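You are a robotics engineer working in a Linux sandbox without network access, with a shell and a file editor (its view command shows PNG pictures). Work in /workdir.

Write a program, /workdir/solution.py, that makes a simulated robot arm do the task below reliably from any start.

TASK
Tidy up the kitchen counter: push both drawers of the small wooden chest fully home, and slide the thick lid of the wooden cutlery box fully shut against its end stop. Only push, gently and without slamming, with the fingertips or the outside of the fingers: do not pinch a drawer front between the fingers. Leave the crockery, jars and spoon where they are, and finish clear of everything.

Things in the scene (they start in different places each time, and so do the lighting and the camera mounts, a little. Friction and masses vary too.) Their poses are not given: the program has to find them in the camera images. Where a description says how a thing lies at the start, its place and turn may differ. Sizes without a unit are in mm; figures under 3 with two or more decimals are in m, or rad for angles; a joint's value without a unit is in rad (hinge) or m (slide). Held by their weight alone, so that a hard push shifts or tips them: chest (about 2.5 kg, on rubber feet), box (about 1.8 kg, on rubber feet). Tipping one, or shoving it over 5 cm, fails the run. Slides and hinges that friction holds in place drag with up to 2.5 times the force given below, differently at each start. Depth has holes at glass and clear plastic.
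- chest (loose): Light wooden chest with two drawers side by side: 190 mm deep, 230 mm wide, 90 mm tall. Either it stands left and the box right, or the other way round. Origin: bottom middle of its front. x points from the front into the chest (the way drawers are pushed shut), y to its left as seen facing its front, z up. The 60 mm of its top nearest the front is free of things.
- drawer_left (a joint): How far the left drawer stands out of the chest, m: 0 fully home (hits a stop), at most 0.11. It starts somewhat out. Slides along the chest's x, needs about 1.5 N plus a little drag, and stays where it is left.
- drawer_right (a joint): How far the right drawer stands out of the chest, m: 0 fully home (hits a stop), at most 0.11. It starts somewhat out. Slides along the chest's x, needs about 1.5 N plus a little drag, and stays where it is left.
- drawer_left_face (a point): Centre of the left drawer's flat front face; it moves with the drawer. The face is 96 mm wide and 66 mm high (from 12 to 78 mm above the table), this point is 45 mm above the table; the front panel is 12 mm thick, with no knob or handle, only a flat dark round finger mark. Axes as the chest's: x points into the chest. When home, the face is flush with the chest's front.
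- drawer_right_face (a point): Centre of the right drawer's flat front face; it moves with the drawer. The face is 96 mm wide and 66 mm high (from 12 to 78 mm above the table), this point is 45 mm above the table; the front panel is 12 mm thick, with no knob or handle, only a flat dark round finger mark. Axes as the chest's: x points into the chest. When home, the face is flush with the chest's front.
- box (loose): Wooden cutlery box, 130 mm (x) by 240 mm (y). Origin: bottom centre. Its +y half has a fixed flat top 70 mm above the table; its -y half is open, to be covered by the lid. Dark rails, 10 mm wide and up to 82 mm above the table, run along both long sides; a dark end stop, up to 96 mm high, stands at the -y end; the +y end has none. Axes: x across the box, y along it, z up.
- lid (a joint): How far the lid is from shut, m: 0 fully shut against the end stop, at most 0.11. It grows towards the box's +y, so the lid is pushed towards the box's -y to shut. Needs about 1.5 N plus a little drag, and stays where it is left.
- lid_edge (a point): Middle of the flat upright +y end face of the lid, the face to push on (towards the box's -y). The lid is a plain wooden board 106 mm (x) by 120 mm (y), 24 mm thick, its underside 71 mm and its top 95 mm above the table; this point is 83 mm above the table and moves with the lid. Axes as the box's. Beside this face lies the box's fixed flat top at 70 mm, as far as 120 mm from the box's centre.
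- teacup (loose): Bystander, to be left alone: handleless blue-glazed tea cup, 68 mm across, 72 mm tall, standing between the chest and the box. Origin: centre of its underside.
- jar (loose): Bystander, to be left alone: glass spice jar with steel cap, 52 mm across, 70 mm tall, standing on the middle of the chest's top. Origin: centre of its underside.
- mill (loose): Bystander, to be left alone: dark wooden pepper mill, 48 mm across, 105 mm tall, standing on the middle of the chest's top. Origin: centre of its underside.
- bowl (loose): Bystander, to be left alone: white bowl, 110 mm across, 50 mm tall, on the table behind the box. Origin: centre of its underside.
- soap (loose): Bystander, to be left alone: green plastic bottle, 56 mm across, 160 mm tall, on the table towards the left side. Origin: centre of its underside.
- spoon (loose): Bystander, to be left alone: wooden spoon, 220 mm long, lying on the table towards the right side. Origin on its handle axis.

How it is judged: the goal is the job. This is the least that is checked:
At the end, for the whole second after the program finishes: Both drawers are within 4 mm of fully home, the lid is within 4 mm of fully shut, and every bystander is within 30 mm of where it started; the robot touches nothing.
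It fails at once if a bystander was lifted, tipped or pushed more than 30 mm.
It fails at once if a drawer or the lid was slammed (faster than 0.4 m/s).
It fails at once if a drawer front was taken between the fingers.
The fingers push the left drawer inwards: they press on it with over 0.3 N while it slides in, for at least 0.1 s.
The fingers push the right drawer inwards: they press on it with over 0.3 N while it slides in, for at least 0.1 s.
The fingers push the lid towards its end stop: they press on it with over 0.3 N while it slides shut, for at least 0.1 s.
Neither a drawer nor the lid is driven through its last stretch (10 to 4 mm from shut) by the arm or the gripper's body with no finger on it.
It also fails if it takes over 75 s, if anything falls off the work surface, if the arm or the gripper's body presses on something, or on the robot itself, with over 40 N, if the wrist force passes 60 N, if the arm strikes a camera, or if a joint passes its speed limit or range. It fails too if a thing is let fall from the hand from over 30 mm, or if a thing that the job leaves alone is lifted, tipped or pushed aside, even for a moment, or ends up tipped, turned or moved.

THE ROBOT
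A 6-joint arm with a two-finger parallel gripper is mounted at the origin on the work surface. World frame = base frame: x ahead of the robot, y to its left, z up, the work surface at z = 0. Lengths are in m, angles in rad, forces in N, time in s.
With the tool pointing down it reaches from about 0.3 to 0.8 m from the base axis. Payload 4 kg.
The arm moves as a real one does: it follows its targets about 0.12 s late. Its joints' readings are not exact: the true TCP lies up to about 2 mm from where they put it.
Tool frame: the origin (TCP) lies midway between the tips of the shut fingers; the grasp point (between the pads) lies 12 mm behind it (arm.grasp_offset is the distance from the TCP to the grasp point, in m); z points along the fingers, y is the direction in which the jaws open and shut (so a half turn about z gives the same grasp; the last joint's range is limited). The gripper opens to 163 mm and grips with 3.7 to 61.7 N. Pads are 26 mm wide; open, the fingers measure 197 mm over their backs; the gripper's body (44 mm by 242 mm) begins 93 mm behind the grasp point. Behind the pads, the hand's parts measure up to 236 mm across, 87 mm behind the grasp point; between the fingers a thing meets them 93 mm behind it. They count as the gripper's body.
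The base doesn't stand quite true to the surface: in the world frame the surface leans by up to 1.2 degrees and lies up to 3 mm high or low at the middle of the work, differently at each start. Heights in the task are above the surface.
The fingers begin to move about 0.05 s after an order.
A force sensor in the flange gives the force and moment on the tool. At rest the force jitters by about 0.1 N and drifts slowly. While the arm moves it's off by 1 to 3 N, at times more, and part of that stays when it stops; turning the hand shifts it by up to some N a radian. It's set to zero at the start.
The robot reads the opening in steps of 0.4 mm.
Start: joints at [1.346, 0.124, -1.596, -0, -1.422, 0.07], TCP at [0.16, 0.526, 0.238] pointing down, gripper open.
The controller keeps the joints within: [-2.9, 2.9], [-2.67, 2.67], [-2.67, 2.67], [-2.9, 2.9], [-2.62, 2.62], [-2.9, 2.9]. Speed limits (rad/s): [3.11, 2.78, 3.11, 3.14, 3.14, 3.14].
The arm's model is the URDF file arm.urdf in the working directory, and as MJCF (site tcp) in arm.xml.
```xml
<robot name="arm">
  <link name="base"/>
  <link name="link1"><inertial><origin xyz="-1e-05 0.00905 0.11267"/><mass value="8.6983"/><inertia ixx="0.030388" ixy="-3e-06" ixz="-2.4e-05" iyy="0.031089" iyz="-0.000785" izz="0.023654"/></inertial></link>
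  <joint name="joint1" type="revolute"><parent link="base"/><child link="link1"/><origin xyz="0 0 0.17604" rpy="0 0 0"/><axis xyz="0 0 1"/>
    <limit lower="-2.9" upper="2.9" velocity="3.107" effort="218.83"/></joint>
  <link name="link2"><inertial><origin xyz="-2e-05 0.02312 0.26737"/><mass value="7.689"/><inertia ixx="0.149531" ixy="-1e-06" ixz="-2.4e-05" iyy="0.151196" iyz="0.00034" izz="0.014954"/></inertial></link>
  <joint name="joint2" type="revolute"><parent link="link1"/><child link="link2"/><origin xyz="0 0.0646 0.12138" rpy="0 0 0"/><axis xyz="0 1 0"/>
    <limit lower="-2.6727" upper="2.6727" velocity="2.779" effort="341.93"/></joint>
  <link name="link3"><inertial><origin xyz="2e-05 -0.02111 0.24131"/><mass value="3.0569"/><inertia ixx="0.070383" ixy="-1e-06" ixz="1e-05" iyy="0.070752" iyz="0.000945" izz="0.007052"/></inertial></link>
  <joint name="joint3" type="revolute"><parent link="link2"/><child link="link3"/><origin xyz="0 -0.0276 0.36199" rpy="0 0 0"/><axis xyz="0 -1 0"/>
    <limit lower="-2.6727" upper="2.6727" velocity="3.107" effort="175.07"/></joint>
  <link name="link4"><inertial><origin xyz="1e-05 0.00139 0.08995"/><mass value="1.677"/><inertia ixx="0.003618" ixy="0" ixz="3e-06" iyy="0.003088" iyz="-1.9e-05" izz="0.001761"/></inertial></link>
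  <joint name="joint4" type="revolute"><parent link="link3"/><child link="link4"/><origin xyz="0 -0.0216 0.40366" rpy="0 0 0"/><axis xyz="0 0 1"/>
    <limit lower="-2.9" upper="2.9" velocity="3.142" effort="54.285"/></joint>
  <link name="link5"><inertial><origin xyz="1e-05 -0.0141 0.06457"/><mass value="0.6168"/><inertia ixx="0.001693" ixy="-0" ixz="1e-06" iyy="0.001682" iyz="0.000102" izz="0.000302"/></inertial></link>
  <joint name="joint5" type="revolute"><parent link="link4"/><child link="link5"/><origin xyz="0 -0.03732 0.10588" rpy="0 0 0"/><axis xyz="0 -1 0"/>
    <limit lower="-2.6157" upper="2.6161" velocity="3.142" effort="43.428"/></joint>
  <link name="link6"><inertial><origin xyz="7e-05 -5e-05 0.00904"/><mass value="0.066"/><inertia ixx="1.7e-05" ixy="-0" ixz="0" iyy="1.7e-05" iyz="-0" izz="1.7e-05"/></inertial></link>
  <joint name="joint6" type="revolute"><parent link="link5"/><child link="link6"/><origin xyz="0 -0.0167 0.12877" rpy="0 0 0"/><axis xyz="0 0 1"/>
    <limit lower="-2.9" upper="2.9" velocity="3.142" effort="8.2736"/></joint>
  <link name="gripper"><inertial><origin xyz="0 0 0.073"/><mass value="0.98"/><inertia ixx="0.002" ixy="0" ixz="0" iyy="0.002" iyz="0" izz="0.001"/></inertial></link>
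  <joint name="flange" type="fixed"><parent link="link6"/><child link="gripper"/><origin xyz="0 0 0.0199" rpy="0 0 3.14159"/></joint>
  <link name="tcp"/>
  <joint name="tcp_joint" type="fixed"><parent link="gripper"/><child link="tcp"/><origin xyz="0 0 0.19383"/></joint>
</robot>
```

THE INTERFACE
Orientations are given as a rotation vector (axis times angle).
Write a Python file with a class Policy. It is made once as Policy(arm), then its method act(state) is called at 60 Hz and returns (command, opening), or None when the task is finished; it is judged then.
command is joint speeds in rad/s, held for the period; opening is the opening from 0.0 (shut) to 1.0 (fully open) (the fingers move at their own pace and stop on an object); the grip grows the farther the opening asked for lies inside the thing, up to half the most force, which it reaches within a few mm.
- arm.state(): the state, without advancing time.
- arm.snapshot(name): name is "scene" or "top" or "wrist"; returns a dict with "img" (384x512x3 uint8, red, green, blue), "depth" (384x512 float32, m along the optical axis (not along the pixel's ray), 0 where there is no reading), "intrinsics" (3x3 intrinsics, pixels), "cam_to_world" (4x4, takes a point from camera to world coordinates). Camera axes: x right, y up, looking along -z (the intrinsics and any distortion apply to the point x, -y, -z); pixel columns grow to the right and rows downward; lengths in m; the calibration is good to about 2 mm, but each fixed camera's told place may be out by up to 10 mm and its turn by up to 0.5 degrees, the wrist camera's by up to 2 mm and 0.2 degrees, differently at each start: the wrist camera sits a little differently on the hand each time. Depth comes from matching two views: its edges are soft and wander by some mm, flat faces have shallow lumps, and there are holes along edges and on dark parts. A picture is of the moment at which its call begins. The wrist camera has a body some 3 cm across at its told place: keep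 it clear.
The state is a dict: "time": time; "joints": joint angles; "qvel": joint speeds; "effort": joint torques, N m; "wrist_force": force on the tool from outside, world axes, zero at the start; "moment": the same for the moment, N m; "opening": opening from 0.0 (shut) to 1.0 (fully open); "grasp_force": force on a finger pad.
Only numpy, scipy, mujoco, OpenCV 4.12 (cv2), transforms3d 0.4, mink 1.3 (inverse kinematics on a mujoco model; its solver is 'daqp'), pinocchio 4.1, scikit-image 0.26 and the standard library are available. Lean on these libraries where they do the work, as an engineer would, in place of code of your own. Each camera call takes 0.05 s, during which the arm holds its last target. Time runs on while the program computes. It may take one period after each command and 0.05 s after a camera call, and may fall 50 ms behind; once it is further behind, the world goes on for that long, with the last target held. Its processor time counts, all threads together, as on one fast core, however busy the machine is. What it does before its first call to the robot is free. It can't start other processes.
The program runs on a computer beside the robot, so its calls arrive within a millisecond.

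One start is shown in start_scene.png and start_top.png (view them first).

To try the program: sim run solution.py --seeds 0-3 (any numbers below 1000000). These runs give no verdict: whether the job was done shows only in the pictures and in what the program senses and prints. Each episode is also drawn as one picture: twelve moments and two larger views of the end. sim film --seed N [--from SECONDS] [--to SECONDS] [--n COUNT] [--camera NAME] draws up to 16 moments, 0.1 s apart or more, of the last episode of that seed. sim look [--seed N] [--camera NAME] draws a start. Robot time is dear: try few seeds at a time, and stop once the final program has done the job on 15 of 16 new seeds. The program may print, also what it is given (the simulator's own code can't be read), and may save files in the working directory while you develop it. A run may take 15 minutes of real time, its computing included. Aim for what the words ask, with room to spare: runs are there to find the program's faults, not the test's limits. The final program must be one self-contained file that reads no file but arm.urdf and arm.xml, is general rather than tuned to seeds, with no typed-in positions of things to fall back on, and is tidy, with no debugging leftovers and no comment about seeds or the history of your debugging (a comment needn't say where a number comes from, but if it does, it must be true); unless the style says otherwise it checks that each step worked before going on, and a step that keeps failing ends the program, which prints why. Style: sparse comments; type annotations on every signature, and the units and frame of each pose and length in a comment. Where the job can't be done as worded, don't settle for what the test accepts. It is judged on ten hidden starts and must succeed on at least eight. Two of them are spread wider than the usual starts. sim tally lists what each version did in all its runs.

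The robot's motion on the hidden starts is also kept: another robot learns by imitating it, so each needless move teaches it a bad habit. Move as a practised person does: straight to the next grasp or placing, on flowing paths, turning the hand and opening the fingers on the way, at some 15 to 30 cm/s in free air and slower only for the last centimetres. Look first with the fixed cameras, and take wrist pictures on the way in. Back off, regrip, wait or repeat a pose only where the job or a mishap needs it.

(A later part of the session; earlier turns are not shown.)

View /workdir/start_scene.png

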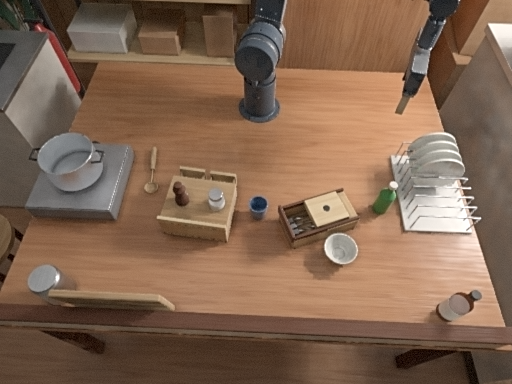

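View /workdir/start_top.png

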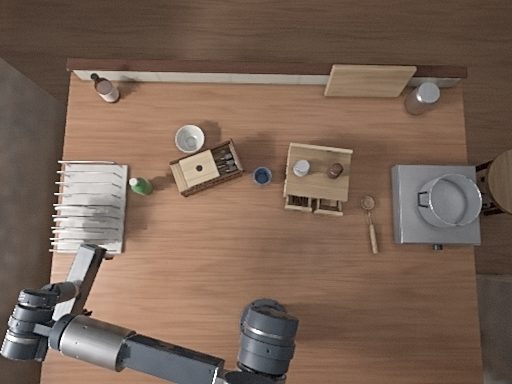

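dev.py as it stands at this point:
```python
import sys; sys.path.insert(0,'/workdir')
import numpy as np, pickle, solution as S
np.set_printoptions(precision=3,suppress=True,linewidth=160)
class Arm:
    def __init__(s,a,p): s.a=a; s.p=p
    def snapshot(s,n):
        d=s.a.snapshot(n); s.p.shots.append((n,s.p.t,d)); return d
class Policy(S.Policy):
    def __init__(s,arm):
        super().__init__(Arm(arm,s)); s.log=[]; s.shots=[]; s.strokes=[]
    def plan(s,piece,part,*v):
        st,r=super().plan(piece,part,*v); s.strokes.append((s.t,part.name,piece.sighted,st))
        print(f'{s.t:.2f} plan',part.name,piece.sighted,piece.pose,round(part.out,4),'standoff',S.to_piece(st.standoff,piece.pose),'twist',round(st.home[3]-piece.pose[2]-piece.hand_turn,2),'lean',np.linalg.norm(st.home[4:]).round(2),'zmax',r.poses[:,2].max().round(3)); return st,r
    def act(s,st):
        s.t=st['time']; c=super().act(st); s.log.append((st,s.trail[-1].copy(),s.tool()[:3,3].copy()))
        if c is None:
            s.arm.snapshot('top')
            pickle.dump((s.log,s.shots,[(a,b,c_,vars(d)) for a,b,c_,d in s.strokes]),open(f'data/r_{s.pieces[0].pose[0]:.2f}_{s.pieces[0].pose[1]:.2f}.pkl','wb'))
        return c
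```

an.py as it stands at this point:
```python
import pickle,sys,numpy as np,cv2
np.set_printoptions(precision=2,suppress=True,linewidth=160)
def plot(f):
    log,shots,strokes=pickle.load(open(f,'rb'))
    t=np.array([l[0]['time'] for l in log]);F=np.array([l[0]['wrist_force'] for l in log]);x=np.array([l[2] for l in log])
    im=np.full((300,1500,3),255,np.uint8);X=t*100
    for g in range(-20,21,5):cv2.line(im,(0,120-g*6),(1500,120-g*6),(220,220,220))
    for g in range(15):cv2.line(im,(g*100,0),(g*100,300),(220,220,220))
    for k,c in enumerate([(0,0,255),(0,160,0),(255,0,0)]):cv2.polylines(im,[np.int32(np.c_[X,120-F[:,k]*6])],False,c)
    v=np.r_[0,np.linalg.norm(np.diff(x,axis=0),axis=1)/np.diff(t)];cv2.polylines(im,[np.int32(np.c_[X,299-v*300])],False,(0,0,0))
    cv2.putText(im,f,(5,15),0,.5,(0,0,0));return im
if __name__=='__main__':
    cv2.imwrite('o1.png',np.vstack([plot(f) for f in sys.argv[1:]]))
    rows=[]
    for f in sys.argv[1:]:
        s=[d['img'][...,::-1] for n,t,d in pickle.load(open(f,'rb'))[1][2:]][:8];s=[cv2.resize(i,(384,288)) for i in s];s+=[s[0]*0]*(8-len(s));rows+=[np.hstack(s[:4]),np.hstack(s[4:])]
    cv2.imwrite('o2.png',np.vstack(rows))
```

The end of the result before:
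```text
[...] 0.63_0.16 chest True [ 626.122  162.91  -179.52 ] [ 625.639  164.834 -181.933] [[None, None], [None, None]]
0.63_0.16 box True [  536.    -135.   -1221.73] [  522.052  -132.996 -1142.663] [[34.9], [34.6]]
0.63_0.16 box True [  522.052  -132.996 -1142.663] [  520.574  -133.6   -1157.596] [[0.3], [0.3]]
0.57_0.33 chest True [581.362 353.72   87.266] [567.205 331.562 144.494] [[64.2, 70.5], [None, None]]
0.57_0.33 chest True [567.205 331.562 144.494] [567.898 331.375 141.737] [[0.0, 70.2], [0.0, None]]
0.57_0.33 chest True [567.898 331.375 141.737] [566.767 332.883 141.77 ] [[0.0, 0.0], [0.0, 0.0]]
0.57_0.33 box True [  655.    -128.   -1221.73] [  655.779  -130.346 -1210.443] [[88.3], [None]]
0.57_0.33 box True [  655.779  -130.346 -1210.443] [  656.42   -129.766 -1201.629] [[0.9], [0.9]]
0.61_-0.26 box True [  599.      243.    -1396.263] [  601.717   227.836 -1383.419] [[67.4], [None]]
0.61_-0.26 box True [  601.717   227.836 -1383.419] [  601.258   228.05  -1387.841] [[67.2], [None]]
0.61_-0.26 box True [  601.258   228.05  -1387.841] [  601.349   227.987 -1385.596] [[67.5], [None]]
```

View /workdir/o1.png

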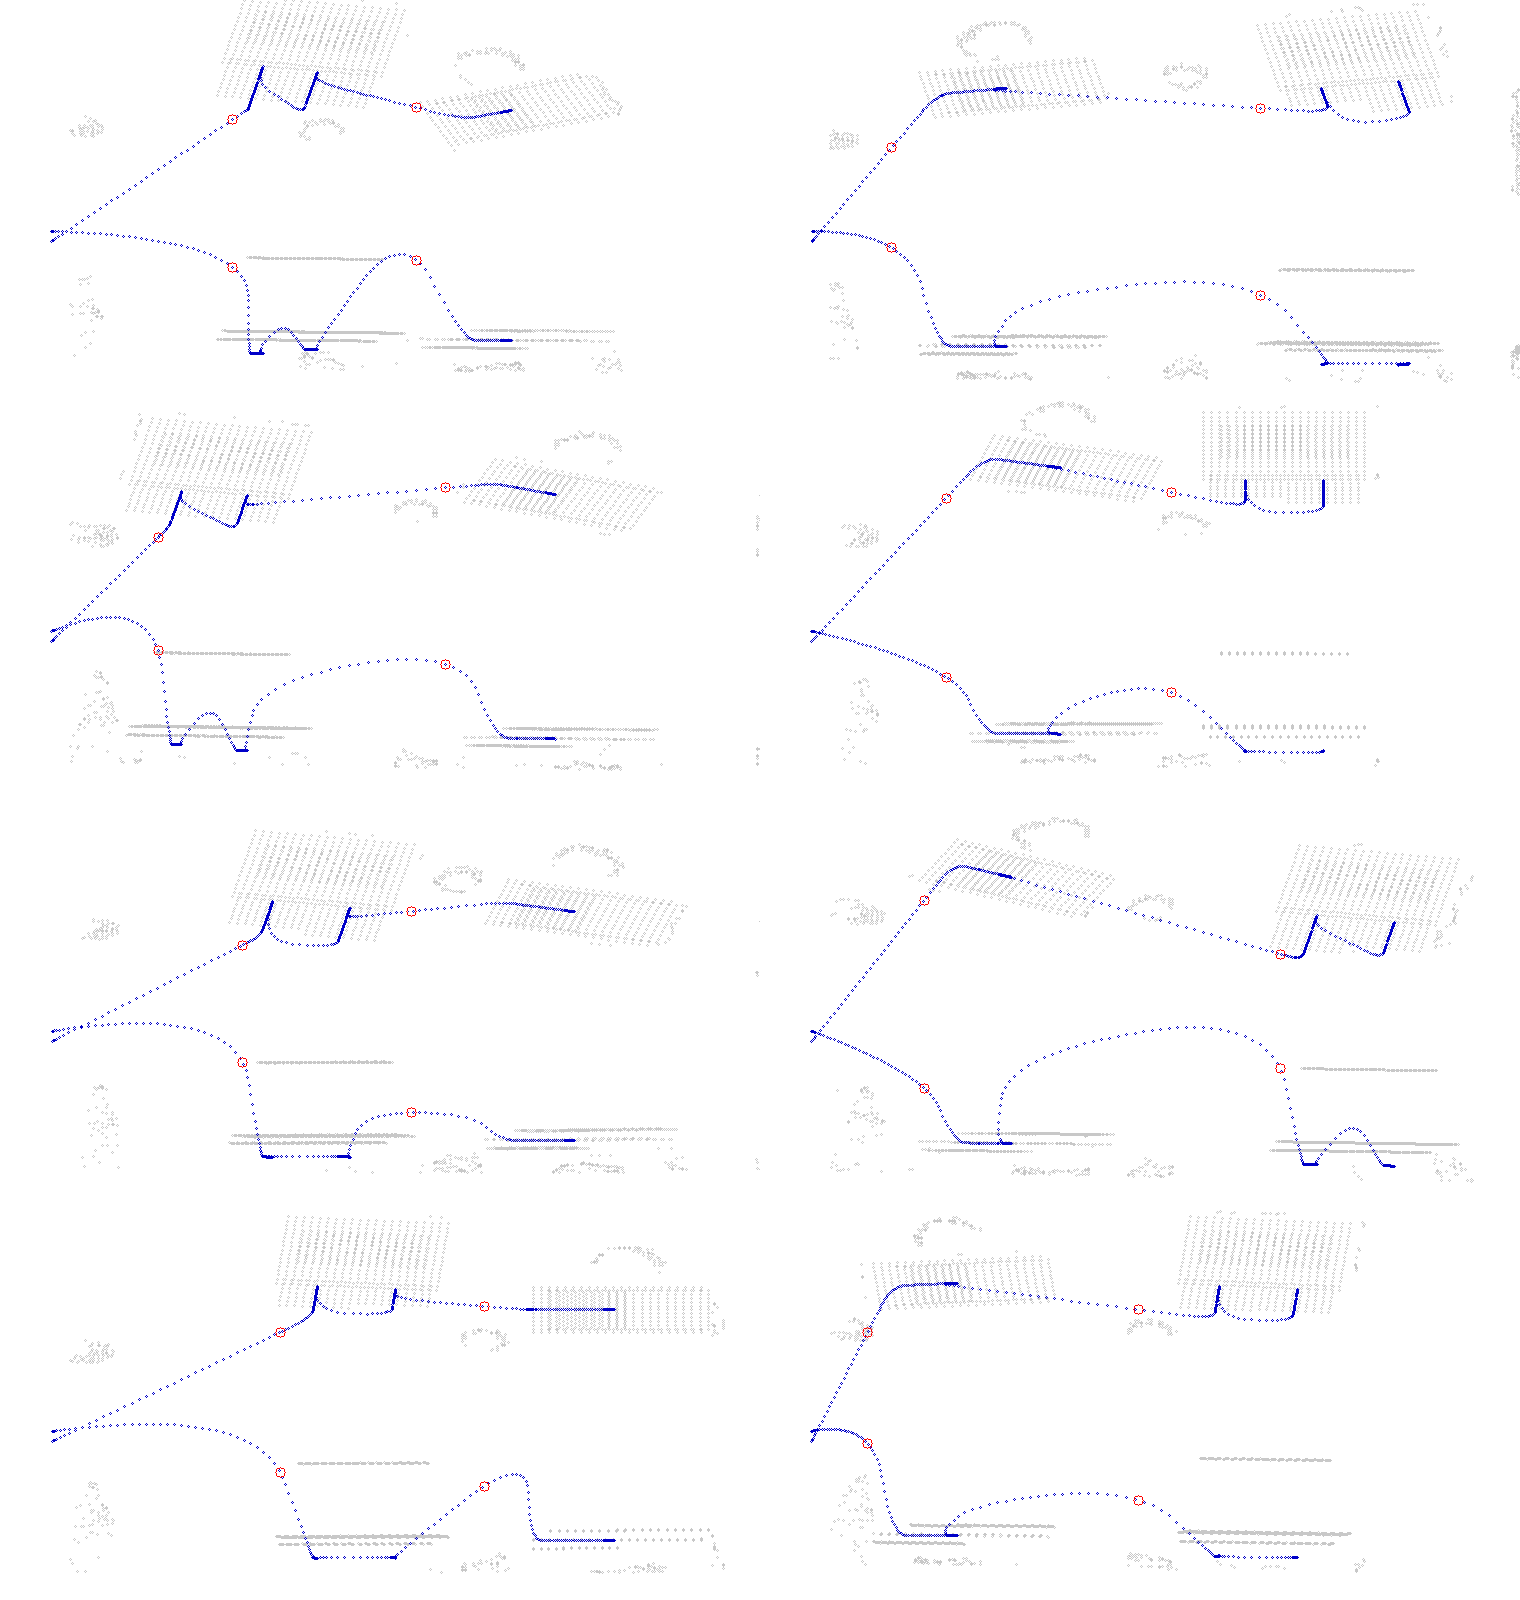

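```bash
cd /workdir; sim run dev.py --seeds 3-6 | grep -v drawn; python an.py $(ls -t data/r_* | head -4)
```

View /workdir/o1.png

View /workdir/o2.png

```text
seed 3: ran (12.59 s, 0.07 s of it while the program computed)
  peaks (forces smoothed over 0.04 s; joint_speed as a share of its limit): {'wrist_N': 10.44, 'joint_speed': 0.39}
  printed:
    0.00 plan lid False [ 0.655  0.166 -1.833] 0.086 standoff [-0.118 -0.   ] twist 0.0 lean 0.1 zmax 0.238
    2.19 plan lid True [ 0.65   0.181 -1.783] 0.0663 standoff [-0.098 -0.   ] twist 0.0 lean 0.1 zmax 0.16
    The lid is at its stop, seen 0.3 mm from shut.
    4.71 plan left drawer False [ 0.618 -0.134  0.   ] 0.05 standoff [-0.081  0.056] twist 0.0 lean 0.3 zmax 0.167
    6.06 plan left drawer True [ 0.611 -0.142  0.044] 0.0368 standoff [-0.068  0.056] twist 0.0 lean 0.3 zmax 0.146
    The left drawer is at its stop, seen 0.0 mm from shut.
    7.89 plan right drawer True [ 0.61  -0.142  0.041] 0.0516 standoff [-0.082 -0.056] twist 0.0 lean 0.3 zmax 0.057
    The right drawer is at its stop, seen 0.0 mm from shut.
    Done: both drawers and the lid are shut.
seed 4: ran (3.44 s, 0.16 s of it while the program computed)
  peaks (forces smoothed over 0.04 s; joint_speed as a share of its limit): {'wrist_N': 1.25, 'joint_speed': 0.24}
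  printed:
    0.00 plan left drawer False [ 0.554  0.154 -0.175] 0.074 standoff [-0.104  0.056] twist 0.0 lean 0.3 zmax 0.249
    Giving up: there is no clear way for the hand.
seed 5: ran (3.48 s, 0.07 s of it while the program computed)
  peaks (forces smoothed over 0.04 s; joint_speed as a share of its limit): {'wrist_N': 1.64, 'joint_speed': 0.19}
  printed:
    0.00 plan lid False [ 0.627  0.236 -2.007] 0.065 standoff [-0.097  0.   ] twist 0.0 lean 0.1 zmax 0.238
    Giving up: there is no clear way for the hand.
seed 6: ran (12.12 s, 0.07 s of it while the program computed)
  peaks (forces smoothed over 0.04 s; joint_speed as a share of its limit): {'wrist_N': 12.14, 'joint_speed': 0.58}
  printed:
    0.00 plan left drawer False [ 0.602  0.09  -0.087] 0.062 standoff [-0.092  0.056] twist 0.0 lean 0.3 zmax 0.248
    2.24 plan left drawer True [ 0.584  0.088 -0.041] 0.0372 standoff [-0.068  0.056] twist 0.0 lean 0.3 zmax 0.145
    The left drawer is at its stop, seen 0.0 mm from shut.
    4.08 plan right drawer True [ 0.584  0.087 -0.038] 0.0329 standoff [-0.063 -0.056] twist 0.0 lean 0.3 zmax 0.063
    The right drawer is at its stop, seen 0.0 mm from shut.
    5.99 plan lid False [ 0.517 -0.284 -1.571] 0.095 standoff [-0.127  0.   ] twist 0.0 lean 0.1 zmax 0.178
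    7.14 plan lid True [ 0.525 -0.276 -1.553] 0.0866 standoff [-0.118 -0.   ] twist 0.0 lean 0.1 zmax 0.176
    The lid is at its stop, seen 1.1 mm from shut.
    Done: both drawers and the lid are shut.
4 run
```

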